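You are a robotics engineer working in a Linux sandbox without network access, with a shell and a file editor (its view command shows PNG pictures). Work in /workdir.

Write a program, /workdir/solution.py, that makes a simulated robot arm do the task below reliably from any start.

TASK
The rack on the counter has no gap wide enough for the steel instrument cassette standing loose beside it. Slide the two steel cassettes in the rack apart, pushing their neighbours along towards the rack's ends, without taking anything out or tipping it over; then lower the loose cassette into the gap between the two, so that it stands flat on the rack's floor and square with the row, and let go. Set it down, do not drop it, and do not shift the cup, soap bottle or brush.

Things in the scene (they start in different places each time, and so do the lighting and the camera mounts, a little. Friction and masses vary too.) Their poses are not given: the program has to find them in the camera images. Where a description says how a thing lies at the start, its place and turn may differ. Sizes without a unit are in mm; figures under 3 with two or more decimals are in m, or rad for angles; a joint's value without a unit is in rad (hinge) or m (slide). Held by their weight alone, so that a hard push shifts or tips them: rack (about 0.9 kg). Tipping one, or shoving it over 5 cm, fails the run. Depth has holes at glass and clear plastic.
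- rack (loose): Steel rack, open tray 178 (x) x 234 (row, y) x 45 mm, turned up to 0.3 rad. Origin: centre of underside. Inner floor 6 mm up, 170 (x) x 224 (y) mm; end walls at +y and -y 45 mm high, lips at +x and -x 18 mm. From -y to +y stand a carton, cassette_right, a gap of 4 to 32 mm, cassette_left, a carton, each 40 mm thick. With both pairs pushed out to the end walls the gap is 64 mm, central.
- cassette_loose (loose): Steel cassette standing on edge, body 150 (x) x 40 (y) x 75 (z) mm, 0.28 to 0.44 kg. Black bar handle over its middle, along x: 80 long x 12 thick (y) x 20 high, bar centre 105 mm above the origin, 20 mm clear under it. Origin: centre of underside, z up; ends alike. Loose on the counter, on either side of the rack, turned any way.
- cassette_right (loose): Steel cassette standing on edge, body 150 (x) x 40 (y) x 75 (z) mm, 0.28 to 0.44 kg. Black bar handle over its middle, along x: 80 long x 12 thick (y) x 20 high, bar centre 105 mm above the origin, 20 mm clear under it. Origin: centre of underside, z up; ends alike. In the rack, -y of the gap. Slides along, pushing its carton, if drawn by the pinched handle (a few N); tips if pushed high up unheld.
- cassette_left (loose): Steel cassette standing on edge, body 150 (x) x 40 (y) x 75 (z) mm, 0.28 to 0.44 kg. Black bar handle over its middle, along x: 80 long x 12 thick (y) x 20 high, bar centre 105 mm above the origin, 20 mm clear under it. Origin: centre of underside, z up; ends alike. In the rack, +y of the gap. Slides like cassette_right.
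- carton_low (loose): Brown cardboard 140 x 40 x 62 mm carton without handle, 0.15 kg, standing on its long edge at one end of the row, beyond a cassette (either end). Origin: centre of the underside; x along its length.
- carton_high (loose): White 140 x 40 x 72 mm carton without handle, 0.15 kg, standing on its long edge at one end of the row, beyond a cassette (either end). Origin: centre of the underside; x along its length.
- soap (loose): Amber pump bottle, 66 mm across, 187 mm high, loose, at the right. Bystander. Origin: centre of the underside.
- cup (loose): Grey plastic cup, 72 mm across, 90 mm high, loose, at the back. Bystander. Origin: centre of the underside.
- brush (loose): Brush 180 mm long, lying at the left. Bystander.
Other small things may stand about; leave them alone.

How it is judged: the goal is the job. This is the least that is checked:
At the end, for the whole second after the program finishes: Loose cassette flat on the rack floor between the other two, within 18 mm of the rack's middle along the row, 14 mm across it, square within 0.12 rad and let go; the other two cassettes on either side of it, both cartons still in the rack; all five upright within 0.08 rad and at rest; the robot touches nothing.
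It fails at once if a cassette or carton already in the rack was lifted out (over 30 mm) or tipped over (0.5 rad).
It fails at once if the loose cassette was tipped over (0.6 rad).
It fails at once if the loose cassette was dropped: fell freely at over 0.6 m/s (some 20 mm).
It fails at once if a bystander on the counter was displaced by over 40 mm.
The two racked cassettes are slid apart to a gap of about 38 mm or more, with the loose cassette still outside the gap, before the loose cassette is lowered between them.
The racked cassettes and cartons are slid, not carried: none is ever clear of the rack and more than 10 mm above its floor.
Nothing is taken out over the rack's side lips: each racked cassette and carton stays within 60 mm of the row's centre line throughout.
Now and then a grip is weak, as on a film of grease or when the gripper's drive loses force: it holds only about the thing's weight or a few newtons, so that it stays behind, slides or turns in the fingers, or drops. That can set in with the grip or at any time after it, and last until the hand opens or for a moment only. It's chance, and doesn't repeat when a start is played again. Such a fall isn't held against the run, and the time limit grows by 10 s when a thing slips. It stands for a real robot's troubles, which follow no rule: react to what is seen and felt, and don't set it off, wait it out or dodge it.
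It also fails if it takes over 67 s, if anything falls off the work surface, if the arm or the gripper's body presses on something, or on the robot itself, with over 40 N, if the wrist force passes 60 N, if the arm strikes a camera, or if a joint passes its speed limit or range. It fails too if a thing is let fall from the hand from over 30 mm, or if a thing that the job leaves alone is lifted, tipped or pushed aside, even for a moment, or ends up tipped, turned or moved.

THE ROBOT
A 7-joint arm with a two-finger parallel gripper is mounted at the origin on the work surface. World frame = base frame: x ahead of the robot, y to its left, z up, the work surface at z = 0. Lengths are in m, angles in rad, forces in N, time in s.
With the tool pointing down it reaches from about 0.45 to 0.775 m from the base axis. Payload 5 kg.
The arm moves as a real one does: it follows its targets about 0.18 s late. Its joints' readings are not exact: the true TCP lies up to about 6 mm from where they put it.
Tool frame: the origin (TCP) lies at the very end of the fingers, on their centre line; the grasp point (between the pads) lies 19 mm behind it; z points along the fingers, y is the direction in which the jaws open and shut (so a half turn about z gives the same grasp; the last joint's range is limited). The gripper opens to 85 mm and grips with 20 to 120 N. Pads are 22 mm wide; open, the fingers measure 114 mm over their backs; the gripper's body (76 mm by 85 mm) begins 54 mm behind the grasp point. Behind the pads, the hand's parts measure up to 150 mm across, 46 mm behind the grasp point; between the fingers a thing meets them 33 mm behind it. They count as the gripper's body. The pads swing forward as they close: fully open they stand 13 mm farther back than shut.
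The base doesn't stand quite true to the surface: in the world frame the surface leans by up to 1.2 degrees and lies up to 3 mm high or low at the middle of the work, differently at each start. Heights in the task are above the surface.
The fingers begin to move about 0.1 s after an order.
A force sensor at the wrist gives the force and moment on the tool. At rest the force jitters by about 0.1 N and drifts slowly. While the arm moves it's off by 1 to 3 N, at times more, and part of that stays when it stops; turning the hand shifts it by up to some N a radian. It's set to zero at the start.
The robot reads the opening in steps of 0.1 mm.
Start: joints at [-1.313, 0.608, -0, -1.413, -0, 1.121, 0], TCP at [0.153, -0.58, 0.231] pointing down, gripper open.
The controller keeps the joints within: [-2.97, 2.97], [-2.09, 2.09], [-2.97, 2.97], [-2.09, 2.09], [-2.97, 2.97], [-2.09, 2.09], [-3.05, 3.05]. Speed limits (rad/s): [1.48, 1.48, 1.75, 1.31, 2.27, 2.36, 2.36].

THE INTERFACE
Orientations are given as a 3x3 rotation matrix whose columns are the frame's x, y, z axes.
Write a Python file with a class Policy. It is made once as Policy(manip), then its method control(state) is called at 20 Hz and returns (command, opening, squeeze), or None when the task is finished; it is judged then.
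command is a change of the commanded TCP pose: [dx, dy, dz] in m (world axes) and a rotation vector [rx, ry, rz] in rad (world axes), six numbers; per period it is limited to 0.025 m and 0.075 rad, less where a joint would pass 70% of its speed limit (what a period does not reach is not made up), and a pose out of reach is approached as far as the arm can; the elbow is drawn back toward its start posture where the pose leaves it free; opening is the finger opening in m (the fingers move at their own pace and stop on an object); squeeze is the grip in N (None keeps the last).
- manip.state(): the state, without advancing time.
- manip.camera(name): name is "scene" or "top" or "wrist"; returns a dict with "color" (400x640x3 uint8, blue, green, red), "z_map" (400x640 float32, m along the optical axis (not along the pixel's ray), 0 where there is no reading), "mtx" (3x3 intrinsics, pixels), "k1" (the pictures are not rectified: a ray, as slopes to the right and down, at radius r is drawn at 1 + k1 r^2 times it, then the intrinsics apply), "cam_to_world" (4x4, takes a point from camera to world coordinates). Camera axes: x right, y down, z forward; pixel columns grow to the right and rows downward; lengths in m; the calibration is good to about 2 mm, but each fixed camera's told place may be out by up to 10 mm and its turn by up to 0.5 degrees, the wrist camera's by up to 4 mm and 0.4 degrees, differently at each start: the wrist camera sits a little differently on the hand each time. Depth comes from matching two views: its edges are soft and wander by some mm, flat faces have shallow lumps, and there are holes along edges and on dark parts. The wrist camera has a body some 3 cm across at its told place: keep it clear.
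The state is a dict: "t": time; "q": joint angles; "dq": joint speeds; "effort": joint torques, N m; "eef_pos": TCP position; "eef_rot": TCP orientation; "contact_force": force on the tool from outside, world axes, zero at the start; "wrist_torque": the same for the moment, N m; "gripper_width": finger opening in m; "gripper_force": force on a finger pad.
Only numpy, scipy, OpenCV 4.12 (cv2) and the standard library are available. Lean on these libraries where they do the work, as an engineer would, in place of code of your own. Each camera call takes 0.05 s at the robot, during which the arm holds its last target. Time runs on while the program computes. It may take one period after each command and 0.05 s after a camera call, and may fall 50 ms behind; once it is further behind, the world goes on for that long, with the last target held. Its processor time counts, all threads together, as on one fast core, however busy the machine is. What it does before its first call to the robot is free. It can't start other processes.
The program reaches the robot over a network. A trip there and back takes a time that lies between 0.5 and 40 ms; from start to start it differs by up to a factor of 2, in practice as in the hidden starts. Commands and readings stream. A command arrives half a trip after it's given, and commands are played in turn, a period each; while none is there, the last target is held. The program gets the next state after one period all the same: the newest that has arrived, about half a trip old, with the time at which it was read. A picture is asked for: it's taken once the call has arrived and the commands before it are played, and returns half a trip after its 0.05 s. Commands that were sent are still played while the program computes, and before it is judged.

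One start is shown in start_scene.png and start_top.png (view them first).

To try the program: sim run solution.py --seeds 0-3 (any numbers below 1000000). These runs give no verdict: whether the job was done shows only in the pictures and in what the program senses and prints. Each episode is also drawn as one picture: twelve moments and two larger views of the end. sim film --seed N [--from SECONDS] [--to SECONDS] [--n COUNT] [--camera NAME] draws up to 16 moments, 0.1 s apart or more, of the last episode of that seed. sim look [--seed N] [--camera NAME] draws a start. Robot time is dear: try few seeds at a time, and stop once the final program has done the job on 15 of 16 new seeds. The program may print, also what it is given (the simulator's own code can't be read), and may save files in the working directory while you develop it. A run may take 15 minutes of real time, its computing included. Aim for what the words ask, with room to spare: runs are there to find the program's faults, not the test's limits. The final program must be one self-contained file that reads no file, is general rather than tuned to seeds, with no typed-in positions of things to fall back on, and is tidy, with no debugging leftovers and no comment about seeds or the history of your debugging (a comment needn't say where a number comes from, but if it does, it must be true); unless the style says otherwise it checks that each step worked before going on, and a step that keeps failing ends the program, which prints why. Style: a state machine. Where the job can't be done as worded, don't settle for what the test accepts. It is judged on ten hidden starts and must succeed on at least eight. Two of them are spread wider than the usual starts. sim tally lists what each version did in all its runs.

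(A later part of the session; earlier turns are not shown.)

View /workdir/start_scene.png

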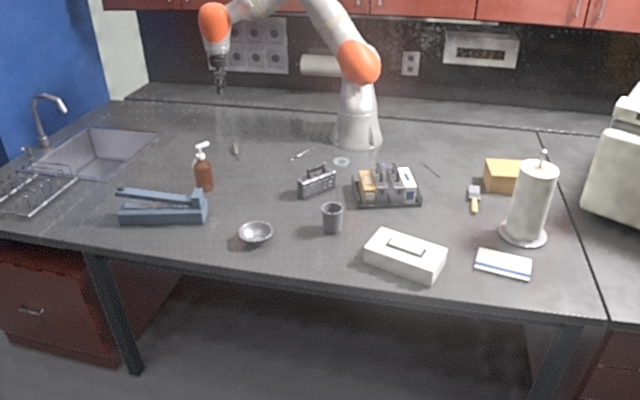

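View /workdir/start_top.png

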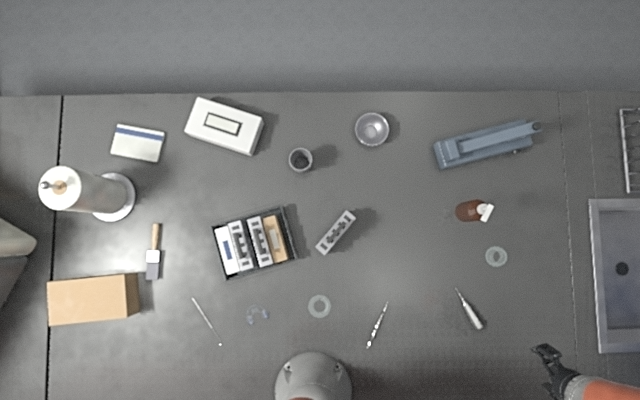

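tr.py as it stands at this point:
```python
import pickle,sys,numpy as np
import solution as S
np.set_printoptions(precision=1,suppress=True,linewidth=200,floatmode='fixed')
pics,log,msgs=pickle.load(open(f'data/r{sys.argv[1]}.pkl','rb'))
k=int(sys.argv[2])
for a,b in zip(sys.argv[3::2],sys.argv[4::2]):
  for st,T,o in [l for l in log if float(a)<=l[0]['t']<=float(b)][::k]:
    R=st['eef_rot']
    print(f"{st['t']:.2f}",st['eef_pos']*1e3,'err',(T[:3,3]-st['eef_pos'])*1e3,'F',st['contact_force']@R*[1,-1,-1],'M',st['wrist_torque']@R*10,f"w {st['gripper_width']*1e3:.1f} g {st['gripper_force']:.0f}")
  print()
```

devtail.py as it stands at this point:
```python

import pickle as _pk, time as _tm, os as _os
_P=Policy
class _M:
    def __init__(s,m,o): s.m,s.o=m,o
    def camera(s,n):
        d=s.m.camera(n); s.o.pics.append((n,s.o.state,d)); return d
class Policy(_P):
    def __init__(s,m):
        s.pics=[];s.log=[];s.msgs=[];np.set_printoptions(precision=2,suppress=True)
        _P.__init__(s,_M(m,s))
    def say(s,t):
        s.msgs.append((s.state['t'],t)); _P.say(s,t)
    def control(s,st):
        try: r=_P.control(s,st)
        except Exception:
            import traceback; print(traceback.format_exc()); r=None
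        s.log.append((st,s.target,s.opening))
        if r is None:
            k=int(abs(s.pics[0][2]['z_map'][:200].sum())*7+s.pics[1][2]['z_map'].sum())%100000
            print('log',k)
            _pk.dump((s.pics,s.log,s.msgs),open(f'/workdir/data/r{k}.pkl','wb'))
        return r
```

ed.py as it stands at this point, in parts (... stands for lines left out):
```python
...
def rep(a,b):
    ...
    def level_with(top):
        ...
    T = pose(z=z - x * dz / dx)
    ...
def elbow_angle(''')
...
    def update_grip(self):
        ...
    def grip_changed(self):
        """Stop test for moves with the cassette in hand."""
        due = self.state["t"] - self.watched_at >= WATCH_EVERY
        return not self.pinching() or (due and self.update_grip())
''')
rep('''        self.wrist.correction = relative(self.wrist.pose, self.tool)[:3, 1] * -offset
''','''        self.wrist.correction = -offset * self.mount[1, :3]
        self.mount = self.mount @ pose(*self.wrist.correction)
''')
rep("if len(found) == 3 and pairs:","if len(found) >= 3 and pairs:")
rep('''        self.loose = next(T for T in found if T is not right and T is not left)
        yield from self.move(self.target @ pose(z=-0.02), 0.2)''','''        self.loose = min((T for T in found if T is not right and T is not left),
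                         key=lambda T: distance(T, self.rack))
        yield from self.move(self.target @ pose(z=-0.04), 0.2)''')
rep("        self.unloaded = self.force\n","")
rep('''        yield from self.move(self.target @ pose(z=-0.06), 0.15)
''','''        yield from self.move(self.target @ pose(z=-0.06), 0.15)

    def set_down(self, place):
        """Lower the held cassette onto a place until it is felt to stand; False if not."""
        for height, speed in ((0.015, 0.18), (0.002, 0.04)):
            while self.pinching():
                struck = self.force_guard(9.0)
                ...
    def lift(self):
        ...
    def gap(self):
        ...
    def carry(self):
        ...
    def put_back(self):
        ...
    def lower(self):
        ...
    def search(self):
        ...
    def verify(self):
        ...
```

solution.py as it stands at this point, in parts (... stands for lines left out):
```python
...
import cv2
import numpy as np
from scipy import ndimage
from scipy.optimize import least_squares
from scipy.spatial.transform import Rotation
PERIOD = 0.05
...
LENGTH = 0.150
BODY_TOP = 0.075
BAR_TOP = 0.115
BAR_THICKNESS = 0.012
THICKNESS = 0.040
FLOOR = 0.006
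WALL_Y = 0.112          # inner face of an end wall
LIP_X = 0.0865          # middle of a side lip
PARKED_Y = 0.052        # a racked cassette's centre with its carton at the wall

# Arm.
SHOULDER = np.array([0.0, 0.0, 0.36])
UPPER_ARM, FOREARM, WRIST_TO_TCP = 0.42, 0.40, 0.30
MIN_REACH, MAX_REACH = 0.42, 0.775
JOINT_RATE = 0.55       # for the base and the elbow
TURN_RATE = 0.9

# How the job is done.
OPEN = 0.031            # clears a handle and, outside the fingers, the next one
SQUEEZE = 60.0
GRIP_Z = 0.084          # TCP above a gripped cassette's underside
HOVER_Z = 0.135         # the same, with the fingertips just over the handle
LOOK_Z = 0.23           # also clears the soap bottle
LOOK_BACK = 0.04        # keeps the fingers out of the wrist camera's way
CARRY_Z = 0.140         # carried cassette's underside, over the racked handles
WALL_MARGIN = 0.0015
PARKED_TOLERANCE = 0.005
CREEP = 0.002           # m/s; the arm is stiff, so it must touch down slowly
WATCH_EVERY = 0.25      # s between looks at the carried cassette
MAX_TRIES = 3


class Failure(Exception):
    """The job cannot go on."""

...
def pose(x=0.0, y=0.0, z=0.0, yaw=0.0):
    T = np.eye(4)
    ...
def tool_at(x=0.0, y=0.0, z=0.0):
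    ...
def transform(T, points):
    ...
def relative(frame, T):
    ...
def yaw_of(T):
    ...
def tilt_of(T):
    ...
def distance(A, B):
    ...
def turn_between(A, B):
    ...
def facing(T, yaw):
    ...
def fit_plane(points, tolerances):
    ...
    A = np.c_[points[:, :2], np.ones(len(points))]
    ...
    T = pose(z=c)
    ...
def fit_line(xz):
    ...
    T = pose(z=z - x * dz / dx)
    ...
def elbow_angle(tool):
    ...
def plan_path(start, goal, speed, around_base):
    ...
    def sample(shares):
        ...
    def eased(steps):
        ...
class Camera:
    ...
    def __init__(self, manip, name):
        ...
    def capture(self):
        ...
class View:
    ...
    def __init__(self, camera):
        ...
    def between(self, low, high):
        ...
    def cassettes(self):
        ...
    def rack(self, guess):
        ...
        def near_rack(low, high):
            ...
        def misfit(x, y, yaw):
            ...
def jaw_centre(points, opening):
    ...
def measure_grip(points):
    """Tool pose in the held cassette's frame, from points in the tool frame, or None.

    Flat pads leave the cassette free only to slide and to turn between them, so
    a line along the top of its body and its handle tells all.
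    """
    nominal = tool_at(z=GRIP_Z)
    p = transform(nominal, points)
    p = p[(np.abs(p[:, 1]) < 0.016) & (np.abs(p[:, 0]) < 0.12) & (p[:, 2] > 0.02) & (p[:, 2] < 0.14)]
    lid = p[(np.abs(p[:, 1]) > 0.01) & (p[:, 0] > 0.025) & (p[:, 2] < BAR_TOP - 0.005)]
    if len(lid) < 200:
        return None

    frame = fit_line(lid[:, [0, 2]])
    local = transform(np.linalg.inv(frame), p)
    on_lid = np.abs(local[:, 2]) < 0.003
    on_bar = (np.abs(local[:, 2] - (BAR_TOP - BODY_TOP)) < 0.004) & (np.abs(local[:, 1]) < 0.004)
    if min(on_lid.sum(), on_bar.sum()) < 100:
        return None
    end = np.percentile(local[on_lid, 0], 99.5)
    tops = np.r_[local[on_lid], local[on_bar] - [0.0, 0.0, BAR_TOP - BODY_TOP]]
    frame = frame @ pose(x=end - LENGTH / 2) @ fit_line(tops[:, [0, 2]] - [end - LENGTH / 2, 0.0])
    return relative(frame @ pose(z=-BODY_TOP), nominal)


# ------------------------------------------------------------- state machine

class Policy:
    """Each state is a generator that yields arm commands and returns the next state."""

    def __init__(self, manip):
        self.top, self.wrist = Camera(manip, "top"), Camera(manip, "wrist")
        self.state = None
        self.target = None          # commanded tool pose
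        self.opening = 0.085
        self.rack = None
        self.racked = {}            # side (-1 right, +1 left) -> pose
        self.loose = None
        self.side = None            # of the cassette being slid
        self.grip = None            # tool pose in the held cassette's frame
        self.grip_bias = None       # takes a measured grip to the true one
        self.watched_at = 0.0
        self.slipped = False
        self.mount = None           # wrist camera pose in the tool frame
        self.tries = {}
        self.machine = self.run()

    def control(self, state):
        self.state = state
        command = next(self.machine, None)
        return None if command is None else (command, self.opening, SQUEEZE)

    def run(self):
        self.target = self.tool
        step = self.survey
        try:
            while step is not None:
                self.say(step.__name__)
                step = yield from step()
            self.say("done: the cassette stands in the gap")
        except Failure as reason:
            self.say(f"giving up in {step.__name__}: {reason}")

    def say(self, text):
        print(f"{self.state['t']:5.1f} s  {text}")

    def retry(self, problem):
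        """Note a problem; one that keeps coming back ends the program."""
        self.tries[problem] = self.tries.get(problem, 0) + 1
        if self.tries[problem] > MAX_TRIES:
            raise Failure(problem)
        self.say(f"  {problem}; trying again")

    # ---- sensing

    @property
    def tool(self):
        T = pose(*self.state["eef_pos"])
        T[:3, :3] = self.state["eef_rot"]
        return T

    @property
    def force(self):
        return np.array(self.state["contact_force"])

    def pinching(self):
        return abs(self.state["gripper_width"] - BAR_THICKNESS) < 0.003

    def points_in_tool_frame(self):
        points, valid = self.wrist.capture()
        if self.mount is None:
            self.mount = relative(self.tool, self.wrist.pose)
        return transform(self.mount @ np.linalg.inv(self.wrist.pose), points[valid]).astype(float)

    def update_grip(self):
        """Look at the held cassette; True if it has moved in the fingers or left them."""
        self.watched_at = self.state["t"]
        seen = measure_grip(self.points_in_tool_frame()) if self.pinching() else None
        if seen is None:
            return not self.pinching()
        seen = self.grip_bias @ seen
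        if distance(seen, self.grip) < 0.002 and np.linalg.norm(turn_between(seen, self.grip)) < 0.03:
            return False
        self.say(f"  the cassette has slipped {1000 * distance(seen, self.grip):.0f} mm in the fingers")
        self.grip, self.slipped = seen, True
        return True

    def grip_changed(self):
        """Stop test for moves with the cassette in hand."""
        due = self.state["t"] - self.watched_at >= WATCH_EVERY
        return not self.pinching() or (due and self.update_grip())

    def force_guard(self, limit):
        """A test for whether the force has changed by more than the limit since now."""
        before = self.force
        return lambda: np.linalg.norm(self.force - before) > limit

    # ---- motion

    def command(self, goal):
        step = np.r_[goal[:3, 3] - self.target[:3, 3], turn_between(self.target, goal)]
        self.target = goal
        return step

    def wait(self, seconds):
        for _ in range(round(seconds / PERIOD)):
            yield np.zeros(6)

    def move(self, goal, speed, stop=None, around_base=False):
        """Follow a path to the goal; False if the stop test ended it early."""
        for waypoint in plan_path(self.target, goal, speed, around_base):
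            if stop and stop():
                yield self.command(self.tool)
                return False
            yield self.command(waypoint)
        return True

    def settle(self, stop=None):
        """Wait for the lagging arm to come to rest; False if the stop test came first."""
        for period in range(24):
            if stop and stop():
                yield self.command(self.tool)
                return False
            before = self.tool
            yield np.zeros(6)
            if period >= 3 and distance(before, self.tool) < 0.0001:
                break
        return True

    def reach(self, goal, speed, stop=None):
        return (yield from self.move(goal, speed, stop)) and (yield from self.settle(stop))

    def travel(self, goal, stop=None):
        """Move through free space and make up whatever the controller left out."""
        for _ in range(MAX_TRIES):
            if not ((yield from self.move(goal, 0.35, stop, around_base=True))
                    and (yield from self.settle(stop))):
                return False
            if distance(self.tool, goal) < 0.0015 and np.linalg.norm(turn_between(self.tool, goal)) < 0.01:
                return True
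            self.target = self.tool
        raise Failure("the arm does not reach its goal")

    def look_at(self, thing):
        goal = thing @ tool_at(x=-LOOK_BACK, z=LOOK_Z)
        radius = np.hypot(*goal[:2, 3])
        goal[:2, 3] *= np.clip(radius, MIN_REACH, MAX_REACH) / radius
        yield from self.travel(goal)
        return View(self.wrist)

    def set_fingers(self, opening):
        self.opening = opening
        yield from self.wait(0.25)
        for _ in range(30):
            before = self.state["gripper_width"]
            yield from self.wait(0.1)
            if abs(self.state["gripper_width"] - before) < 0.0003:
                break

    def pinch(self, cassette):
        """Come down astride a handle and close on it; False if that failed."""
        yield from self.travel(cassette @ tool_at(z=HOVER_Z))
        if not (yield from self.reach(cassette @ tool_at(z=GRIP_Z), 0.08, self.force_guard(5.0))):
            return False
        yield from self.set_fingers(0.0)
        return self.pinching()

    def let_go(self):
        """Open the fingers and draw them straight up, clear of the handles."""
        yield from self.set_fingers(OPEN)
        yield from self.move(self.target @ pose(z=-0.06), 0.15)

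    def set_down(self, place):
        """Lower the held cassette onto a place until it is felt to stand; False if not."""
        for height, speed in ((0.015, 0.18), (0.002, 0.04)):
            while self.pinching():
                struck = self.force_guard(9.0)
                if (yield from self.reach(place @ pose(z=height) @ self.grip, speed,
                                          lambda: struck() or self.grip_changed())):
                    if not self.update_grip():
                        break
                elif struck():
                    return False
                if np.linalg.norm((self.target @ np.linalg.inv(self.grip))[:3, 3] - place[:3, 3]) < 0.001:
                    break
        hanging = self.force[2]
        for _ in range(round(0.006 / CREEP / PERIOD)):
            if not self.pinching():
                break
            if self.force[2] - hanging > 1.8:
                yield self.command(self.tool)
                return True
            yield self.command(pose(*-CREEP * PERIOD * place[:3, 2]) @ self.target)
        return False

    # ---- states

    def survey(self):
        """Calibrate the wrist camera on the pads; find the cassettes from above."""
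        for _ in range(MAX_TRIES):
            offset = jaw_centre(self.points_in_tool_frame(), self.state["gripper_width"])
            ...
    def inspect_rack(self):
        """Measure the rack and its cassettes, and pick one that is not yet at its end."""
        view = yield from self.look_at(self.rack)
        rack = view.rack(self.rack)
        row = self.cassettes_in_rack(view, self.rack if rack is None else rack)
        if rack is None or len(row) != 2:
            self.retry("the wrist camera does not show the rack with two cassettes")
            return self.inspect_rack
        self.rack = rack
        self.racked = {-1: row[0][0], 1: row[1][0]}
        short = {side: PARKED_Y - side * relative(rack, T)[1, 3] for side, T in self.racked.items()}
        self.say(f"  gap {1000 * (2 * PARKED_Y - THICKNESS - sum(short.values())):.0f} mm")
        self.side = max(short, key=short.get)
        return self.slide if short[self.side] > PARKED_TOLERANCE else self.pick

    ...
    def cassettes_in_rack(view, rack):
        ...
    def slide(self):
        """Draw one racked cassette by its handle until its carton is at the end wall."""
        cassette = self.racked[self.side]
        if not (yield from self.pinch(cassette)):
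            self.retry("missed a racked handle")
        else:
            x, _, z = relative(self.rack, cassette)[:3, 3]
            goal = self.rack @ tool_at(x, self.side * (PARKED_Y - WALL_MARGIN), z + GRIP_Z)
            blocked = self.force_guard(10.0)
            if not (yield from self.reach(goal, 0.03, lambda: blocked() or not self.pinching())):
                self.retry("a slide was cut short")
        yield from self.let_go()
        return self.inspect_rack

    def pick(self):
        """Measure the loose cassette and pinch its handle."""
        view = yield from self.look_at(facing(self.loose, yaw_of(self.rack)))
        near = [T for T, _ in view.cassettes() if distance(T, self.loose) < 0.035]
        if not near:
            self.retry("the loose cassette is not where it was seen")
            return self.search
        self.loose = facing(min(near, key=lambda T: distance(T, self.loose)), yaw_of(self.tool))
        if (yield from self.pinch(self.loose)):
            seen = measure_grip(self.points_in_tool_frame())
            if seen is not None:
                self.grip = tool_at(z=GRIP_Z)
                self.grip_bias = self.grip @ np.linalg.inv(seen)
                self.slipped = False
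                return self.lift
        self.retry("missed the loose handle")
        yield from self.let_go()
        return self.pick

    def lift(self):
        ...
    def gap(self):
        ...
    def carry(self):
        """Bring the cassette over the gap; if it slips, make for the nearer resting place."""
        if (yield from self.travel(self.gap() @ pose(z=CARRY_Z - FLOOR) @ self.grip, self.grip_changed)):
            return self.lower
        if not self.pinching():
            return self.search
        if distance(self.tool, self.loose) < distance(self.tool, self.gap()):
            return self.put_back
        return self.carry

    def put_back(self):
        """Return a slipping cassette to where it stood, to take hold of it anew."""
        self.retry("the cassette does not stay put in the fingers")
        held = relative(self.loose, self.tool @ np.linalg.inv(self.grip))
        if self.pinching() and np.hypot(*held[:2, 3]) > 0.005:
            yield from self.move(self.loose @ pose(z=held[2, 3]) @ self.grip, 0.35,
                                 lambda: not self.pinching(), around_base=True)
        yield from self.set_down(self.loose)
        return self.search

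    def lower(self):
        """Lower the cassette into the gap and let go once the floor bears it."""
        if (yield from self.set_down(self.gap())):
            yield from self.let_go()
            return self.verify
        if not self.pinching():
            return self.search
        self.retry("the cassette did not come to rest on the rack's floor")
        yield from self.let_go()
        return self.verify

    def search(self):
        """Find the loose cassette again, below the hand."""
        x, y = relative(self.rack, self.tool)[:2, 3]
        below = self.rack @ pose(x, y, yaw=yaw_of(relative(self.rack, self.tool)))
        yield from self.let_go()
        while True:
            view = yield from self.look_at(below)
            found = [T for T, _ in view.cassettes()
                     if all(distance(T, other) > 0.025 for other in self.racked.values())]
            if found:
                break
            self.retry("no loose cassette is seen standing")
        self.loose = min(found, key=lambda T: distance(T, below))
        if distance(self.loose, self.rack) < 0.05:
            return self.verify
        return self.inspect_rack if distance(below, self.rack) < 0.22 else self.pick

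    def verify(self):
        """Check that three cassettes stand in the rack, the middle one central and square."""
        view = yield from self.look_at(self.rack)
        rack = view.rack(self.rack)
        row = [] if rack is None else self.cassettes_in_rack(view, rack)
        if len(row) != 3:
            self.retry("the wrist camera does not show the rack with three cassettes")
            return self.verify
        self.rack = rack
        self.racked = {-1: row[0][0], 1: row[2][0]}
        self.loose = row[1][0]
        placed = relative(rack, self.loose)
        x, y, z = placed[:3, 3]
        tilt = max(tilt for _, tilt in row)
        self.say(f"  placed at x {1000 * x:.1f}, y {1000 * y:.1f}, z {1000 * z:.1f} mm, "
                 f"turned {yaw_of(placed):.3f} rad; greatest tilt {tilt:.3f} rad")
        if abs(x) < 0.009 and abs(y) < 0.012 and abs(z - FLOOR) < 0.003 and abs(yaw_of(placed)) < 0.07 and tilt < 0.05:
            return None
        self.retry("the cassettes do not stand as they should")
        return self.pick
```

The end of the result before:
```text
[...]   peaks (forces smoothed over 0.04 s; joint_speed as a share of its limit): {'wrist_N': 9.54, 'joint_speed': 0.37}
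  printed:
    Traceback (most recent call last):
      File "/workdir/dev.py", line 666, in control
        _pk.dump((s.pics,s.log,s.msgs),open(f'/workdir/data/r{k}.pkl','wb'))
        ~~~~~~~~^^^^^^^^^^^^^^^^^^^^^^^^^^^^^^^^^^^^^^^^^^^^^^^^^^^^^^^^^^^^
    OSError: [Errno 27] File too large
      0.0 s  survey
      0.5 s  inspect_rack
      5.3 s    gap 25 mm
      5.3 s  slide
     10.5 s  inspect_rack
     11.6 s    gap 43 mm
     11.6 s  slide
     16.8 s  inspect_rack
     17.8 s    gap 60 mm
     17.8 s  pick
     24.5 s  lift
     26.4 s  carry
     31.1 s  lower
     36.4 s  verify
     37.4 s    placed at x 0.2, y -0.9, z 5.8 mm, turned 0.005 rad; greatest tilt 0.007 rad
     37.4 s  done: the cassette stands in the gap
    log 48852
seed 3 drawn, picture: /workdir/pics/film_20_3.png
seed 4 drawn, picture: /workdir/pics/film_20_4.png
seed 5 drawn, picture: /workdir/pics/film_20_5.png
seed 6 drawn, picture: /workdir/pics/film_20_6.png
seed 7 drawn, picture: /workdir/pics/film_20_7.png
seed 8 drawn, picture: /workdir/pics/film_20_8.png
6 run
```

```bash
cd /workdir; rm data/r64457.pkl data/r56847.pkl data/r65448.pkl data/r46750.pkl data/r66415.pkl data/r48852.pkl; python3 - <<'E'
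s=open('devtail.py').read()
s=s.replace("_pk.dump((s.pics,s.log,s.msgs),open(f'/workdir/data/r{k}.pkl','wb'))",
"""_pk.dump(([],s.log,s.msgs),open(f'/workdir/data/r{k}.pkl','wb'))
            if any('again' in m or 'slip' in m or 'giving' in m for _,m in s.msgs):
                for i in range(0,len(s.pics),10): _pk.dump(s.pics[i:i+10],open(f'/workdir/data/i{k}_{i//10:02d}.pkl','wb'))""")
open('devtail.py','w').write(s)
E
bash go.sh 4 | tee out.txt; k=$(grep -o 'log [0-9]*' out.txt|cut -c5-); python3 tr.py $k 2 8.8 10.6 14.5 16.5 20.3 22
```

```text
seed 4: ran (47.74 s)
  peaks (forces smoothed over 0.04 s; joint_speed as a share of its limit): {'wrist_N': 13.25, 'joint_speed': 0.45}
  printed:
      0.0 s  survey
      0.5 s  inspect_rack
      5.7 s    gap 19 mm
      5.7 s  slide
     11.5 s  inspect_rack
     12.5 s    gap 46 mm
     12.5 s  slide
     15.9 s    a slide was cut short; trying again
     17.0 s  inspect_rack
     18.1 s    gap 50 mm
     18.1 s  slide
     21.5 s    a slide was cut short; trying again
     22.5 s  inspect_rack
     23.6 s    gap 54 mm
     23.6 s  slide
     28.3 s  inspect_rack
     29.4 s    gap 60 mm
     29.4 s  pick
     35.0 s  lift
     36.9 s  carry
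     40.4 s  lower
     45.4 s  verify
     46.4 s    placed at x -0.8, y -0.4, z 6.5 mm, turned 0.004 rad; greatest tilt 0.007 rad
     46.4 s  done: the cassette stands in the gap
    log 56847
seed 4 drawn, picture: /workdir/pics/film_21_4.png
1 run
8.82 [459.4 170.3  89.0] err [-0.3 -0.8 -0.1] F [ 0.7 -1.3  3.8] M [-2.8  0.0 -0.0] w 11.2 g 59
8.93 [459.4 170.2  88.9] err [-0.6 -2.1 -0.0] F [ 0.8 -0.3  2.4] M [-0.8  0.2 -0.1] w 11.2 g 59
9.03 [459.2 169.8  88.9] err [-1.0 -3.6 -0.0] F [0.7 1.4 1.2] M [ 2.9  0.6 -0.0] w 11.2 g 59
9.12 [459.0 168.7  89.0] err [-1.3 -4.9 -0.0] F [ 1.3  1.1 -0.7] M [1.5 0.7 0.2] w 11.2 g 58
9.22 [458.5 167.0  89.0] err [-1.5 -5.9  0.0] F [ 2.5  2.4 -0.1] M [ 3.5  1.6 -0.0] w 11.2 g 58
9.32 [458.0 164.9  89.0] err [-1.8 -6.6  0.0] F [1.1 2.1 0.7] M [ 4.0  0.8 -0.2] w 11.2 g 59
9.43 [457.4 162.5  89.0] err [-1.9 -7.0  0.0] F [0.6 2.4 1.0] M [ 4.5  0.2 -0.0] w 11.2 g 59
9.53 [456.7 159.8  89.1] err [-1.9 -7.2  0.0] F [1.2 1.8 0.9] M [4.2 0.0 0.1] w 11.2 g 59
9.62 [455.9 156.9  89.1] err [-1.8 -7.0  0.0] F [1.2 1.8 0.7] M [4.0 0.1 0.0] w 11.2 g 59
9.72 [455.2 154.1  89.1] err [-1.7 -6.5  0.0] F [0.8 1.9 0.6] M [3.9 0.2 0.0] w 11.2 g 59
9.82 [454.5 151.4  89.1] err [-1.5 -5.8  0.0] F [ 1.0  1.1 -0.1] M [ 3.7  0.2 -0.0] w 11.2 g 59
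9.93 [453.9 148.9  89.2] err [-1.2 -4.7  0.0] F [1.0 1.3 0.1] M [3.6 0.2 0.2] w 11.2 g 59
10.03 [453.3 146.8  89.2] err [-0.9 -3.4  0.0] F [ 0.5  1.0 -0.3] M [ 3.3  0.2 -0.0] w 11.2 g 59
10.12 [452.9 145.2  89.2] err [-0.5 -1.8  0.0] F [ 0.7  1.6 -0.3] M [3.2 0.2 0.0] w 11.2 g 59
10.22 [452.6 144.2  89.2] err [-0.2 -0.8  0.0] F [ 0.7  1.7 -0.3] M [ 3.4  0.2 -0.1] w 11.2 g 59
10.32 [452.5 143.7  89.2] err [-0.1 -0.4 -0.0] F [ 0.6  1.3 -0.8] M [ 3.2  0.1 -0.0] w 11.2 g 59
10.43 [452.5 143.5  89.2] err [-0.0 -0.2 -0.0] F [ 0.6  1.5 -0.5] M [ 3.1 -0.0 -0.1] w 11.2 g 59
10.53 [452.4 143.5  89.2] err [-0.0 -0.1  0.0] F [ 0.6  1.3 -0.5] M [ 3.3  0.0 -0.1] w 11.2 g 59

14.50 [475.8 226.6 102.8] err [ -0.3  -0.1 -13.1] F [ 0.9 -0.9  1.3] M [0.1 0.4 0.0] w 31.0 g 0
14.60 [475.6 226.6  96.7] err [-0.2 -0.1 -8.5] F [ 0.5 -0.7  0.1] M [ 0.0  0.4 -0.0] w 31.0 g 0
14.70 [475.5 226.5  92.2] err [-0.1 -0.0 -4.0] F [ 0.1 -0.0 -0.8] M [ 0.2  0.3 -0.3] w 31.0 g 0
14.80 [475.4 226.5  89.7] err [ 0.0  0.0 -1.5] F [ 0.9 -0.6  0.2] M [-0.1  0.3 -0.0] w 31.0 g 0
14.90 [475.4 226.5  88.7] err [ 0.0 -0.0 -0.5] F [ 1.0  0.1 -0.3] M [-0.1  0.2  0.1] w 31.0 g 0
15.00 [475.4 226.5  88.4] err [ 0.0  0.0 -0.2] F [ 0.9 -0.2  0.1] M [-0.1  0.4 -0.1] w 31.0 g 0
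15.10 [475.4 226.5  88.3] err [ 0.0  0.0 -0.1] F [ 0.8 -0.2  0.1] M [ 0.0  0.5 -0.3] w 31.0 g 0
15.20 [475.4 226.5  88.2] err [ 0.0  0.0 -0.0] F [ 1.0 -0.3  0.1] M [0.0 0.6 0.0] w 28.5 g 0
15.30 [475.4 226.5  88.2] err [ 0.0 -0.0 -0.0] F [ 0.9 -0.0 -0.1] M [ 0.2  0.4 -0.1] w 13.9 g 0
15.40 [475.5 226.6  88.3] err [-0.1 -0.1 -0.1] F [0.6 0.2 3.7] M [ 0.8 -0.4 -0.1] w 11.2 g 59
15.50 [475.5 226.6  88.3] err [-0.0  0.1 -0.1] F [0.5 0.4 3.8] M [ 0.7 -0.1 -0.2] w 11.2 g 59
15.60 [475.5 226.6  88.3] err [ 0.3  1.4 -0.1] F [0.4 0.2 3.9] M [ 0.3 -0.3 -0.0] w 11.2 g 59
15.70 [475.5 226.7  88.3] err [ 0.9  3.5 -0.2] F [-0.2 -2.8  6.9] M [-5.5 -1.2 -0.2] w 11.2 g 60
15.80 [475.8 227.5  88.3] err [ 1.4  5.5 -0.2] F [ 0.3 -2.7  5.2] M [-6.1  0.3 -0.1] w 11.2 g 59
15.90 [476.3 229.3  88.3] err [0.0 0.0 0.0] F [-0.3 -7.0 15.2] M [-16.4  -1.6   0.0] w 11.2 g 61
16.00 [476.9 231.4  88.3] err [-0.6 -2.1  0.0] F [1.0 0.6 1.1] M [-1.2  1.8  0.0] w 11.2 g 59
16.10 [476.7 230.9  88.3] err [-0.4 -1.6  0.1] F [ 0.6 -0.3 -0.4] M [-0.1  0.4 -0.1] w 13.7 g 0
16.20 [476.4 229.9  88.3] err [-0.1 -0.6  0.0] F [ 0.2 -0.2 -0.0] M [-0.1  0.3  0.0] w 28.3 g 0
16.30 [476.3 229.5  88.3] err [-0.0 -0.2  0.0] F [ 0.5 -0.4 -0.1] M [-0.2  0.2 -0.0] w 31.0 g 0
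16.40 [476.3 229.4  88.3] err [ 0.0 -0.1  1.2] F [ 0.5 -0.2  0.1] M [-0.1  0.4 -0.1] w 31.0 g 0
16.50 [476.2 229.3  88.4] err [0.2 0.0 9.3] F [ 0.6 -0.1 -0.2] M [-0.1  0.5  0.1] w 31.0 g 0

20.33 [476.3 230.8  90.6] err [ 0.0 -0.0 -2.5] F [ 0.7 -0.1 -0.0] M [ 0.1  0.4 -0.1] w 31.0 g 0
20.43 [476.3 230.8  89.0] err [ 0.0  0.0 -0.9] F [ 1.0  0.1 -0.2] M [0.1 0.6 0.1] w 31.0 g 0
20.53 [476.3 230.8  88.4] err [ 0.0  0.0 -0.3] F [ 0.9 -0.0  0.1] M [-0.1  0.5  0.1] w 31.0 g 0
20.63 [476.3 230.8  88.2] err [ 0.0  0.0 -0.1] F [0.7 0.1 0.3] M [ 0.1  0.5 -0.1] w 31.0 g 0
20.73 [476.3 230.8  88.2] err [ 0.0 -0.0 -0.0] F [0.8 0.1 0.3] M [0.1 0.6 0.0] w 31.0 g 0
20.83 [476.3 230.8  88.1] err [ 0.0 -0.0 -0.0] F [0.8 0.1 0.1] M [ 0.0  0.4 -0.0] w 21.4 g 0
20.93 [476.4 230.9  88.2] err [-0.1 -0.1 -0.1] F [0.3 0.2 0.8] M [-0.2 -0.2  0.1] w 11.2 g 59
21.03 [476.3 230.9  88.2] err [-0.1 -0.1 -0.1] F [0.4 0.6 2.9] M [ 0.8 -0.1  0.1] w 11.2 g 59
21.13 [476.3 230.9  88.2] err [ 0.2  0.8 -0.1] F [0.3 0.6 2.9] M [ 0.5 -0.1  0.2] w 11.2 g 59
21.23 [476.3 230.9  88.2] err [ 0.7  2.9 -0.1] F [ 0.2 -0.1  3.1] M [-1.3 -0.4  0.0] w 11.2 g 59
21.33 [476.4 231.4  88.2] err [ 1.3  5.0 -0.2] F [ 0.1 -3.5  5.6] M [-7.7 -0.3 -0.1] w 11.2 g 60
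21.43 [476.9 232.9  88.2] err [0.0 0.0 0.0] F [-0.4 -6.7 13.8] M [-16.5  -1.8  -0.0] w 11.2 g 61
21.53 [477.4 234.9  88.2] err [-0.5 -2.1  0.0] F [ 0.3 -0.2  2.4] M [-3.6  1.0 -0.1] w 11.2 g 60
21.63 [477.3 234.4  88.2] err [-0.4 -1.5  0.0] F [ 0.8 -0.2 -0.1] M [0.0 0.4 0.0] w 13.7 g 0
21.73 [477.0 233.4  88.2] err [-0.1 -0.6  0.0] F [ 0.5 -0.1  0.0] M [-0.1  0.4 -0.1] w 28.3 g 0
21.83 [476.9 233.1  88.2] err [-0.0 -0.2  0.0] F [0.5 0.1 0.2] M [-0.2  0.5  0.0] w 31.0 g 0
21.93 [476.9 233.0  88.2] err [ 0.0 -0.1  1.2] F [0.7 0.0 0.5] M [-0.2  0.5 -0.1] w 31.0 g 0
```

```bash
cd /workdir; cat > ed.py <<'E'
s=open('solution.py').read()
def rep(a,b):
    global s
    assert s.count(a)==1,a
    s=s.replace(a,b)
def between(a,b,new):
    global s
    i=s.index(a);j=s.index(b,i);s=s[:i]+new+s[j:]
rep("TURN_RATE = 0.9","TURN_RATE = 1.05")
rep("WATCH_EVERY = 0.25 ","GIVE = 0.00016         # m/s per N by which the hand rises while sliding\nWATCH_EVERY = 0.3  ")
rep("        self.slipped = False\n        self.mount","        self.unloaded = None        # force reading just before the last pinch\n        self.mount")
rep("                self.slipped = False\n","")
rep("self.grip, self.slipped = seen, True","self.grip = seen")
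rep("        yield from self.set_fingers(0.0)\n","        self.unloaded = self.force\n        yield from self.set_fingers(0.0)\n")
rep("        self.side = None            # of the cassette being slid\n","        self.side = None            # of the cassette being slid\n        self.slid = set()\n")
rep('''    def pinching(self):''','''    @property
    def held(self):
        """Pose of the cassette in hand."""
        return self.tool @ np.linalg.inv(self.grip)

    def pinching(self):''')
between("    def set_down(","    # ---- states",'''    def draw_along(self, goal):
        """Slide a pinched cassette, giving way upward so that it does not dig in and jam."""
        path = plan_path(self.target, goal, 0.03, around_base=False)
        rise = 0.0
        for waypoint in [*path, *[goal] * 6]:
            load = self.force - self.unloaded
            if np.linalg.norm(load[:2]) > 10.0 or abs(load[2]) > 20.0 or not self.pinching():
                yield self.command(self.tool)
                self.say("  the slide is cut short")
                return
            rise = np.clip(rise + GIVE * PERIOD * load[2], -0.001, 0.002)
            yield self.command(pose(z=rise) @ waypoint)

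    def descend(self, goal, speed):
        """Take the held cassette down to a pose, making up for any slip on the way."""
        struck = self.force_guard(9.0)
        path = plan_path(self.target @ np.linalg.inv(self.grip), goal, speed, around_base=False)
        for waypoint in path:
            self.grip_changed()
            if struck() or not self.pinching():
                yield self.command(self.tool)
                return False
            yield self.command(waypoint @ self.grip)
        return (yield from self.settle(struck))

    def set_down(self, place):
        """Lower the held cassette until a place bears it; False if it is lost or held up."""
        def height():
            return relative(place, self.held)[2, 3]

        free = True
        if height() > 0.015:
            free = yield from self.descend(place @ pose(z=0.012), 0.2)
            self.update_grip()
        hanging = self.force[2]
        if free and height() > 0.003:
            free = yield from self.descend(place @ pose(z=0.0015), 0.04)
        if free and height() > 0.0:
            for _ in range(round(0.006 / CREEP / PERIOD)):
                if self.force[2] - hanging > 1.8 or not self.pinching():
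                    break
                yield self.command(pose(z=-CREEP * PERIOD) @ self.target)
            yield self.command(self.tool)
        self.update_grip()
        return self.pinching() and height() < 0.004

''')
rep('''        return self.slide if short[self.side] > PARKED_TOLERANCE else self.pick
''','''        if short[self.side] < PARKED_TOLERANCE:
            return self.pick
        if self.side in self.slid:
            self.retry("a racked cassette has not reached its end of the rack")
        return self.slide
''')
between("        if not (yield from self.pinch(cassette)):","        yield from self.let_go()",'''        if (yield from self.pinch(cassette)):
            self.slid.add(self.side)
            x, _, z = relative(self.rack, cassette)[:3, 3]
            y = self.side * (PARKED_Y - WALL_MARGIN)
            yield from self.draw_along(self.rack @ tool_at(x, y, z + GRIP_Z))
        else:
            self.retry("missed a racked handle")
''')
between("    def put_back(","    def verify(",'''    def put_back(self):
        """Return the cassette to where it stood, to take hold of it anew."""
        self.retry("the cassette had to be put back or was lost")
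        x, y, z = relative(self.loose, self.held)[:3, 3]
        if self.pinching() and np.hypot(x, y) > 0.01:
            yield from self.move(self.loose @ pose(z=z) @ self.grip, 0.35,
                                 lambda: not self.pinching(), around_base=True)
        if self.pinching() and not (yield from self.set_down(self.loose)) and self.pinching():
            raise Failure("the cassette cannot be set down where it stood")
        return self.search

    def lower(self):
        """Lower the cassette into the gap and let go once the floor bears it."""
        if (yield from self.set_down(self.gap())):
            yield from self.let_go()
            return self.verify
        if self.pinching():
            self.say("  the way into the gap is blocked")
            yield from self.reach(self.gap() @ pose(z=CARRY_Z - FLOOR) @ self.grip, 0.15)
        return self.put_back

    def search(self):
        """Open the hand and find the loose cassette again below it."""
        hand = relative(self.rack, self.tool)
        below = self.rack @ pose(*hand[:2, 3], yaw=yaw_of(hand))
        yield from self.let_go()
        while True:
            view = yield from self.look_at(below)
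            found = [T for T, _ in view.cassettes()
                     if all(distance(T, other) > 0.025 for other in self.racked.values())]
            if found:
                break
            self.retry("no loose cassette is seen standing")
        self.loose = min(found, key=lambda T: distance(T, below))
        return self.verify if distance(self.loose, self.rack) < 0.05 else self.inspect_rack

''')
rep('''        if not self.pinching():
            return self.search
        if distance(self.tool, self.loose) < distance(self.tool, self.gap()):
''','''        if not self.pinching() or distance(self.held, self.loose) < distance(self.held, self.gap()):
''')
open('solution.py','w').write(s)
E
python3 ed.py; cat > go.sh <<'E'
cat solution.py devtail.py > dev.py; sim run dev.py --seeds $1 > out.txt; grep -vE "printed|drawn| s  (survey|inspect_rack|slide|lift|carry|verify|lower|pick)$" out.txt | sed 's/(forces smoothed.*limit)//'
E
bash go.sh 4; k=$(grep -o 'log [0-9]*' out.txt|cut -c5-); python3 tr.py $k 2 15 17.5;  bash go.sh 9-16
```

```text
seed 4: ran (37.1 s)
  peaks : {'wrist_N': 8.36, 'joint_speed': 0.45}
      5.7 s    gap 19 mm
     12.5 s    gap 46 mm
     18.6 s    gap 60 mm
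     35.7 s    placed at x -1.2, y 0.0, z 6.6 mm, turned 0.014 rad; greatest tilt 0.005 rad
     35.7 s  done: the cassette stands in the gap
    log 56847
1 run
15.00 [475.4 226.5  88.4] err [ 0.0  0.0 -0.2] F [ 0.9 -0.2  0.1] M [-0.1  0.4 -0.1] w 31.0 g 0
15.10 [475.4 226.5  88.3] err [ 0.0  0.0 -0.1] F [ 0.8 -0.2  0.1] M [ 0.0  0.5 -0.3] w 31.0 g 0
15.20 [475.4 226.5  88.2] err [ 0.0  0.0 -0.0] F [ 1.0 -0.3  0.1] M [0.0 0.6 0.0] w 28.5 g 0
15.30 [475.4 226.5  88.2] err [ 0.0 -0.0 -0.0] F [ 0.9 -0.0 -0.1] M [ 0.2  0.4 -0.1] w 13.9 g 0
15.40 [475.5 226.6  88.3] err [-0.1 -0.1 -0.1] F [0.6 0.2 3.6] M [ 0.8 -0.4 -0.1] w 11.2 g 59
15.50 [475.5 226.6  88.3] err [-0.0  0.1 -0.1] F [0.5 0.4 3.8] M [ 0.7 -0.1 -0.2] w 11.2 g 59
15.60 [475.5 226.6  88.3] err [ 0.3  1.4 -0.0] F [0.4 0.2 3.8] M [ 0.3 -0.3 -0.0] w 11.2 g 59
15.70 [475.5 226.7  88.3] err [0.9 3.5 0.0] F [ 0.1 -2.6  5.5] M [-5.1 -0.6 -0.2] w 11.2 g 59
15.80 [475.8 227.5  88.3] err [1.4 5.4 0.1] F [ 0.0 -3.5  6.9] M [-8.5 -0.3 -0.1] w 11.2 g 60
15.90 [476.2 229.4  88.3] err [1.6 6.5 0.1] F [ 0.8 -1.1 -1.9] M [-2.0  0.8  0.4] w 11.2 g 59
16.00 [476.8 231.7  88.3] err [1.8 6.6 0.0] F [ 0.8 -1.8 -2.2] M [-2.2  0.6  0.1] w 11.2 g 59
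16.10 [477.4 234.4  88.3] err [ 1.6  5.8 -0.0] F [ 0.7 -1.0 -2.5] M [-1.9  0.6 -0.0] w 11.2 g 59
16.20 [478.1 236.9  88.3] err [ 1.1  3.9 -0.0] F [ 0.0 -1.1 -1.4] M [-2.7  0.4 -0.0] w 11.2 g 59
16.30 [478.6 238.9  88.2] err [ 0.5  2.0 -0.0] F [ 0.6 -2.1  0.1] M [-4.1  0.3 -0.1] w 11.2 g 59
16.40 [478.9 240.0  88.2] err [0.2 0.8 0.0] F [ 0.7 -2.2  1.5] M [-4.9  0.4 -0.1] w 11.2 g 59
16.50 [479.1 240.5  88.2] err [0.1 0.4 0.0] F [ 0.7 -2.1  1.8] M [-5.1  0.4  0.1] w 11.2 g 59
16.60 [479.1 240.6  88.2] err [0.1 0.2 0.0] F [ 0.9 -2.2  1.1] M [-4.6  0.6 -0.1] w 11.2 g 59
16.70 [479.1 240.7  88.2] err [0.1 0.1 0.0] F [ 1.0 -0.1  0.1] M [ 0.0  0.5 -0.0] w 13.7 g 0
16.80 [479.2 240.9  88.3] err [0.0 0.0 0.0] F [ 0.7 -0.1  0.2] M [ 0.0  0.3 -0.1] w 28.3 g 0
16.90 [479.2 240.9  88.3] err [ 0.0 -0.0  0.0] F [ 0.8 -0.2  0.1] M [-0.1  0.6 -0.1] w 31.0 g 0
17.00 [479.2 240.9  88.3] err [0.0 0.0 1.2] F [ 0.7 -0.0  0.1] M [-0.1  0.4 -0.2] w 31.0 g 0
17.10 [479.2 240.9  88.3] err [0.2 0.1 9.3] F [ 0.7 -0.2 -0.2] M [-0.0  0.4 -0.1] w 31.0 g 0
17.20 [479.1 240.9  89.8] err [ 0.5  0.2 21.0] F [ 0.9  0.1 -0.2] M [-0.1  0.5 -0.0] w 31.0 g 0
17.30 [479.2 240.9  95.7] err [ 0.7  0.2 30.0] F [-0.0  0.5 -0.8] M [ 0.1  0.5 -0.0] w 31.0 g 0
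17.40 [479.5 241.0 106.2] err [ 0.7  0.2 32.7] F [ 1.2 -0.7 -0.7] M [ 0.0  0.7 -0.2] w 31.0 g 0
17.50 [479.9 241.2 119.3] err [ 0.5  0.1 27.8] F [0.7 0.5 0.9] M [-0.0  0.6 -0.0] w 31.0 g 0

seed 9: ran (35.5 s)
  peaks : {'wrist_N': 9.01, 'joint_speed': 0.43}
      4.0 s    gap 24 mm
     10.6 s    gap 45 mm
     16.7 s    gap 59 mm
     34.1 s    placed at x -1.3, y -0.3, z 5.7 mm, turned 0.000 rad; greatest tilt 0.006 rad
     34.1 s  done: the cassette stands in the gap
    log 49565
seed 10: ran (37.93 s)
  peaks : {'wrist_N': 4.88, 'joint_speed': 0.43}
      5.3 s    gap 17 mm
     12.1 s    gap 43 mm
     18.4 s    gap 59 mm
     36.5 s    placed at x -1.2, y 0.6, z 5.8 mm, turned -0.009 rad; greatest tilt 0.005 rad
     36.5 s  done: the cassette stands in the gap
    log 52252
seed 11: ran (35.78 s)
  peaks : {'wrist_N': 10.06, 'joint_speed': 0.45}
      4.7 s    gap 14 mm
     11.5 s    gap 39 mm
     17.9 s    gap 60 mm
     34.4 s    placed at x -0.6, y -1.6, z 6.4 mm, turned -0.011 rad; greatest tilt 0.007 rad
     34.4 s  done: the cassette stands in the gap
    log 63041
seed 12: ran (38.38 s)
  peaks : {'wrist_N': 5.75, 'joint_speed': 0.41}
      3.5 s    gap 23 mm
     10.0 s    gap 46 mm
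     16.1 s    gap 60 mm
     37.0 s    placed at x -0.3, y 1.2, z 5.8 mm, turned -0.003 rad; greatest tilt 0.003 rad
     37.0 s  done: the cassette stands in the gap
    log 52994
seed 13: ran (37.68 s)
  peaks : {'wrist_N': 5.38, 'joint_speed': 0.4}
      3.5 s    gap 24 mm
      9.9 s    gap 44 mm
     16.1 s    gap 59 mm
     36.3 s    placed at x -1.1, y -0.8, z 5.8 mm, turned 0.001 rad; greatest tilt 0.010 rad
     36.3 s  done: the cassette stands in the gap
    log 52686
seed 14: ran (46.93 s)
  peaks : {'wrist_N': 7.04, 'joint_speed': 0.43}
      3.5 s    gap 12 mm
     10.2 s    gap 36 mm
     16.6 s    gap 58 mm
     22.9 s    the cassette has slipped 8 mm in the fingers
     23.0 s  put_back
     23.0 s    the cassette had to be put back or was lost; trying again
     23.2 s  search
     28.1 s    gap 58 mm
     45.6 s    placed at x -2.4, y 1.4, z 5.7 mm, turned -0.006 rad; greatest tilt 0.007 rad
     45.6 s  done: the cassette stands in the gap
    log 47376
seed 15: ran (37.98 s)
  peaks : {'wrist_N': 7.01, 'joint_speed': 0.4}
      4.1 s    gap 10 mm
     10.7 s    gap 35 mm
     17.2 s    gap 59 mm
     36.6 s    placed at x -0.3, y 1.6, z 5.7 mm, turned 0.004 rad; greatest tilt 0.006 rad
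     36.6 s  done: the cassette stands in the gap
    log 67194
seed 16: ran (41.36 s)
  peaks : {'wrist_N': 4.85, 'joint_speed': 0.43}
      3.2 s    gap 28 mm
      9.5 s    gap 45 mm
     15.7 s    gap 60 mm
     40.0 s    placed at x -2.0, y -0.9, z 5.8 mm, turned -0.001 rad; greatest tilt 0.007 rad
     40.0 s  done: the cassette stands in the gap
    log 50614
8 run
```

```bash
cd /workdir; python3 tr.py 47376 1 21.7 24; python3 - <<'E'
import pickle
for k in (50614,52994): print(pickle.load(open(f'/workdir/data/r{k}.pkl','rb'))[2][-9:])
E
sim film --seed 14 --from 21.8 --to 24 --n 12 --camera wrist; sim tally
```

View /workdir/pics/film_23_14.png

```text
21.70 [488.4  11.6  82.8] err [ 0.0 -0.0 -0.3] F [ 0.2 -0.3  0.1] M [0.2 0.1 0.0] w 31.0 g 0
21.75 [488.4  11.6  82.7] err [ 0.0 -0.0 -0.2] F [ 0.5 -0.6  0.0] M [ 0.1 -0.0  0.1] w 31.0 g 0
21.80 [488.4  11.6  82.7] err [ 0.0 -0.0 -0.1] F [ 0.3 -0.4  0.1] M [0.1 0.2 0.1] w 31.0 g 0
21.85 [488.4  11.6  82.6] err [-0.0  0.0 -0.1] F [ 0.3 -0.4  0.1] M [0.2 0.0 0.1] w 31.0 g 0
21.90 [488.4  11.6  82.6] err [-0.0 -0.0 -0.0] F [ 0.3 -0.3  0.1] M [ 0.1 -0.1 -0.0] w 31.0 g 0
21.95 [488.4  11.6  82.6] err [ 0.0 -0.0 -0.0] F [ 0.2 -0.3  0.0] M [0.1 0.1 0.0] w 27.5 g 0
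22.00 [488.4  11.6  82.6] err [-0.0  0.0 -0.0] F [ 0.3 -0.3  0.1] M [ 0.2 -0.1 -0.0] w 20.1 g 0
22.05 [488.4  11.6  82.6] err [-0.0 -0.0 -0.0] F [ 0.2 -3.4  0.1] M [-2.4 -0.1  0.1] w 12.6 g 0
22.10 [488.4  11.6  82.6] err [-0.1 -0.0 -0.0] F [ 0.2 -0.2  1.6] M [-0.8  0.0  0.2] w 11.0 g 61
22.15 [488.5  11.6  82.6] err [-0.1 -0.0 -0.1] F [ 0.2 -0.6  1.5] M [-0.3 -0.1  0.1] w 11.0 g 61
22.20 [488.5  11.6  82.6] err [-0.1  0.0 -0.1] F [ 0.1 -0.7  1.4] M [-0.3 -0.1  0.2] w 11.0 g 61
22.25 [488.4  11.6  82.6] err [-0.1 -0.0  0.4] F [ 0.1 -0.5  1.5] M [-0.2 -0.1  0.2] w 11.0 g 61
22.43 [488.4  11.6  82.5] err [0.0 0.0 1.6] F [ 0.2 -0.3 -0.7] M [-0.8 -0.3  0.1] w 11.7 g 19
22.48 [488.4  11.6  82.6] err [0.0 0.0 3.2] F [ 0.1 -0.5 -1.8] M [-0.9 -0.2  0.1] w 11.7 g 19
22.53 [488.3  11.6  82.7] err [0.0 0.0 4.8] F [ 0.3 -0.7 -2.0] M [-0.4  0.0  0.1] w 11.7 g 19
22.58 [488.3  11.6  83.2] err [0.0 0.1 6.2] F [ 0.1 -0.5 -2.1] M [-1.0  0.1  0.2] w 11.7 g 18
22.70 [488.4  11.6  85.4] err [0.0 0.0 5.6] F [ 0.1 -0.7 -1.1] M [-0.5 -0.0  0.0] w 11.7 g 17
22.75 [488.4  11.7  86.3] err [0.0 0.0 5.8] F [ 0.2 -0.6 -2.0] M [-0.5  0.0  0.3] w 11.7 g 16
22.80 [488.4  11.7  87.4] err [0.0 0.0 5.2] F [ 0.1 -0.9 -1.9] M [-0.7 -0.2  0.0] w 11.7 g 16
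22.85 [488.4  11.7  88.6] err [0.0 0.0 5.1] F [ 0.0 -0.2 -1.7] M [-0.4  0.0  0.1] w 11.7 g 15
22.90 [488.4  11.7  89.8] err [0.0 0.0 0.0] F [ 0.5 -0.0 -1.4] M [-0.1 -0.1  0.3] w 11.7 g 15
23.02 [488.4  11.7  92.1] err [-0.0 -0.0 -2.4] F [ 0.3 -0.1 -1.5] M [-0.1 -0.1  0.3] w 11.6 g 18
23.07 [488.4  11.7  92.5] err [-0.1 -0.0 -2.9] F [0.2 0.3 0.2] M [0.4 0.3 0.1] w 11.6 g 18
23.12 [488.5  11.7  92.0] err [0.0 0.0 0.0] F [1.0 0.4 2.4] M [1.3 0.0 0.4] w 11.6 g 19
23.17 [488.4  11.7  91.3] err [0.0 0.0 0.7] F [0.6 0.3 1.6] M [0.7 0.0 0.2] w 11.6 g 19
23.29 [488.4  11.7  91.1] err [0.1 0.0 0.9] F [ 0.2  0.0 -1.5] M [-0.2  0.1  0.3] w 11.6 g 19
23.34 [488.4  11.7  91.4] err [0.1 0.0 0.6] F [-0.1  0.1 -1.6] M [-0.1  0.0  0.3] w 11.6 g 19
23.39 [488.4  11.7  91.6] err [0.0 0.0 0.4] F [-0.1 -0.0  0.4] M [ 0.1  0.0 -0.2] w 15.1 g 0
23.44 [488.5  11.7  91.8] err [-0.0  0.0  0.2] F [0.3 0.1 0.0] M [ 0.1  0.1 -0.0] w 22.4 g 0
23.49 [488.5  11.7  91.9] err [-0.0  0.0  0.1] F [ 0.2 -0.1  0.1] M [ 0.0 -0.1  0.1] w 29.7 g 0
23.54 [488.5  11.7  91.9] err [-0.0  0.0  0.1] F [ 0.2 -0.2  0.0] M [ 0.1  0.0 -0.1] w 31.0 g 0
23.59 [488.5  11.7  92.0] err [-0.0 -0.0  0.0] F [ 0.2 -0.1 -0.1] M [ 0.1 -0.0  0.1] w 31.0 g 0
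23.64 [488.5  11.7  92.0] err [-0.0 -0.0  0.0] F [ 0.2 -0.3 -0.2] M [0.0 0.1 0.1] w 31.0 g 0
23.69 [488.5  11.7  92.0] err [-0.0  0.0  1.2] F [ 0.2 -0.2 -0.1] M [ 0.0 -0.1 -0.1] w 31.0 g 0
23.74 [488.5  11.7  92.0] err [-0.0  0.0  4.5] F [ 0.2 -0.2 -0.0] M [-0.0 -0.0 -0.1] w 31.0 g 0
23.79 [488.4  11.7  92.1] err [0.0 0.1 9.3] F [ 0.2 -0.3 -0.2] M [ 0.0 -0.1 -0.2] w 31.0 g 0
23.84 [488.4  11.7  92.5] err [ 0.1  0.1 15.0] F [ 0.4 -0.2 -0.7] M [ 0.1 -0.0 -0.1] w 31.0 g 0
23.89 [488.4  11.7  93.9] err [ 0.1  0.2 20.7] F [ 0.2 -0.6 -0.0] M [0.1 0.1 0.2] w 31.0 g 0
23.94 [488.4  11.7  96.4] err [ 0.1  0.2 25.6] F [ 0.0 -0.1 -1.1] M [-0.0  0.2 -0.1] w 31.0 g 0
23.99 [488.4  11.7 100.2] err [ 0.1  0.2 29.2] F [ 0.3  0.1 -1.2] M [-0.1  0.0 -0.0] w 31.0 g 0

[(14.6583, 'inspect_rack'), (15.7083, '  gap 60 mm'), (15.7083, 'pick'), (22.5667, 'lift'), (24.4333, 'carry'), (29.325, 'lower'), (38.9667, 'verify'), (39.9667, '  placed at x -2.0, y -0.9, z 5.8 mm, turned -0.001 rad; greatest tilt 0.007 rad'), (39.9667, 'done: the cassette stands in the gap')]
[(15.1, 'inspect_rack'), (16.15, '  gap 60 mm'), (16.15, 'pick'), (21.75, 'lift'), (23.5917, 'carry'), (26.8167, 'lower'), (36.0, 'verify'), (37.0, '  placed at x -0.3, y 1.2, z 5.8 mm, turned -0.003 rad; greatest tilt 0.003 rad'), (37.0, 'done: the cassette stands in the gap')]
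picture: /workdir/pics/part_0_14.png
version 1, probe.py: 8 runs, on seeds 0-7; peak wrist force 0 N, highest fall 0 mm, largest shift of a thing to be left alone 0 mm
version 2, probe2.py: 3 runs, on seeds 0-2; peak wrist force 1 N, highest fall 0 mm, largest shift of a thing to be left alone 0 mm
version 3, dev.py: 3 runs, on seeds 0-2; peak wrist force 33 N, highest fall 0 mm, largest shift of a thing to be left alone 0 mm
version 4, dev.py: 6 runs, on seeds 3-8; peak wrist force 13 N, highest fall 0 mm, largest shift of a thing to be left alone 0 mm
version 5, dev.py: 1 runs, on seeds 4; peak wrist force 13 N, highest fall 0 mm, largest shift of a thing to be left alone 0 mm
version 6, dev.py: 9 runs, on seeds 4,9-16; peak wrist force 10 N, highest fall 0 mm, largest shift of a thing to be left alone 0 mm
The program as it stands hasn't run.
```

```text
The path /workdir/pics/film_23_14.png does not exist. Please provide a valid path.
```

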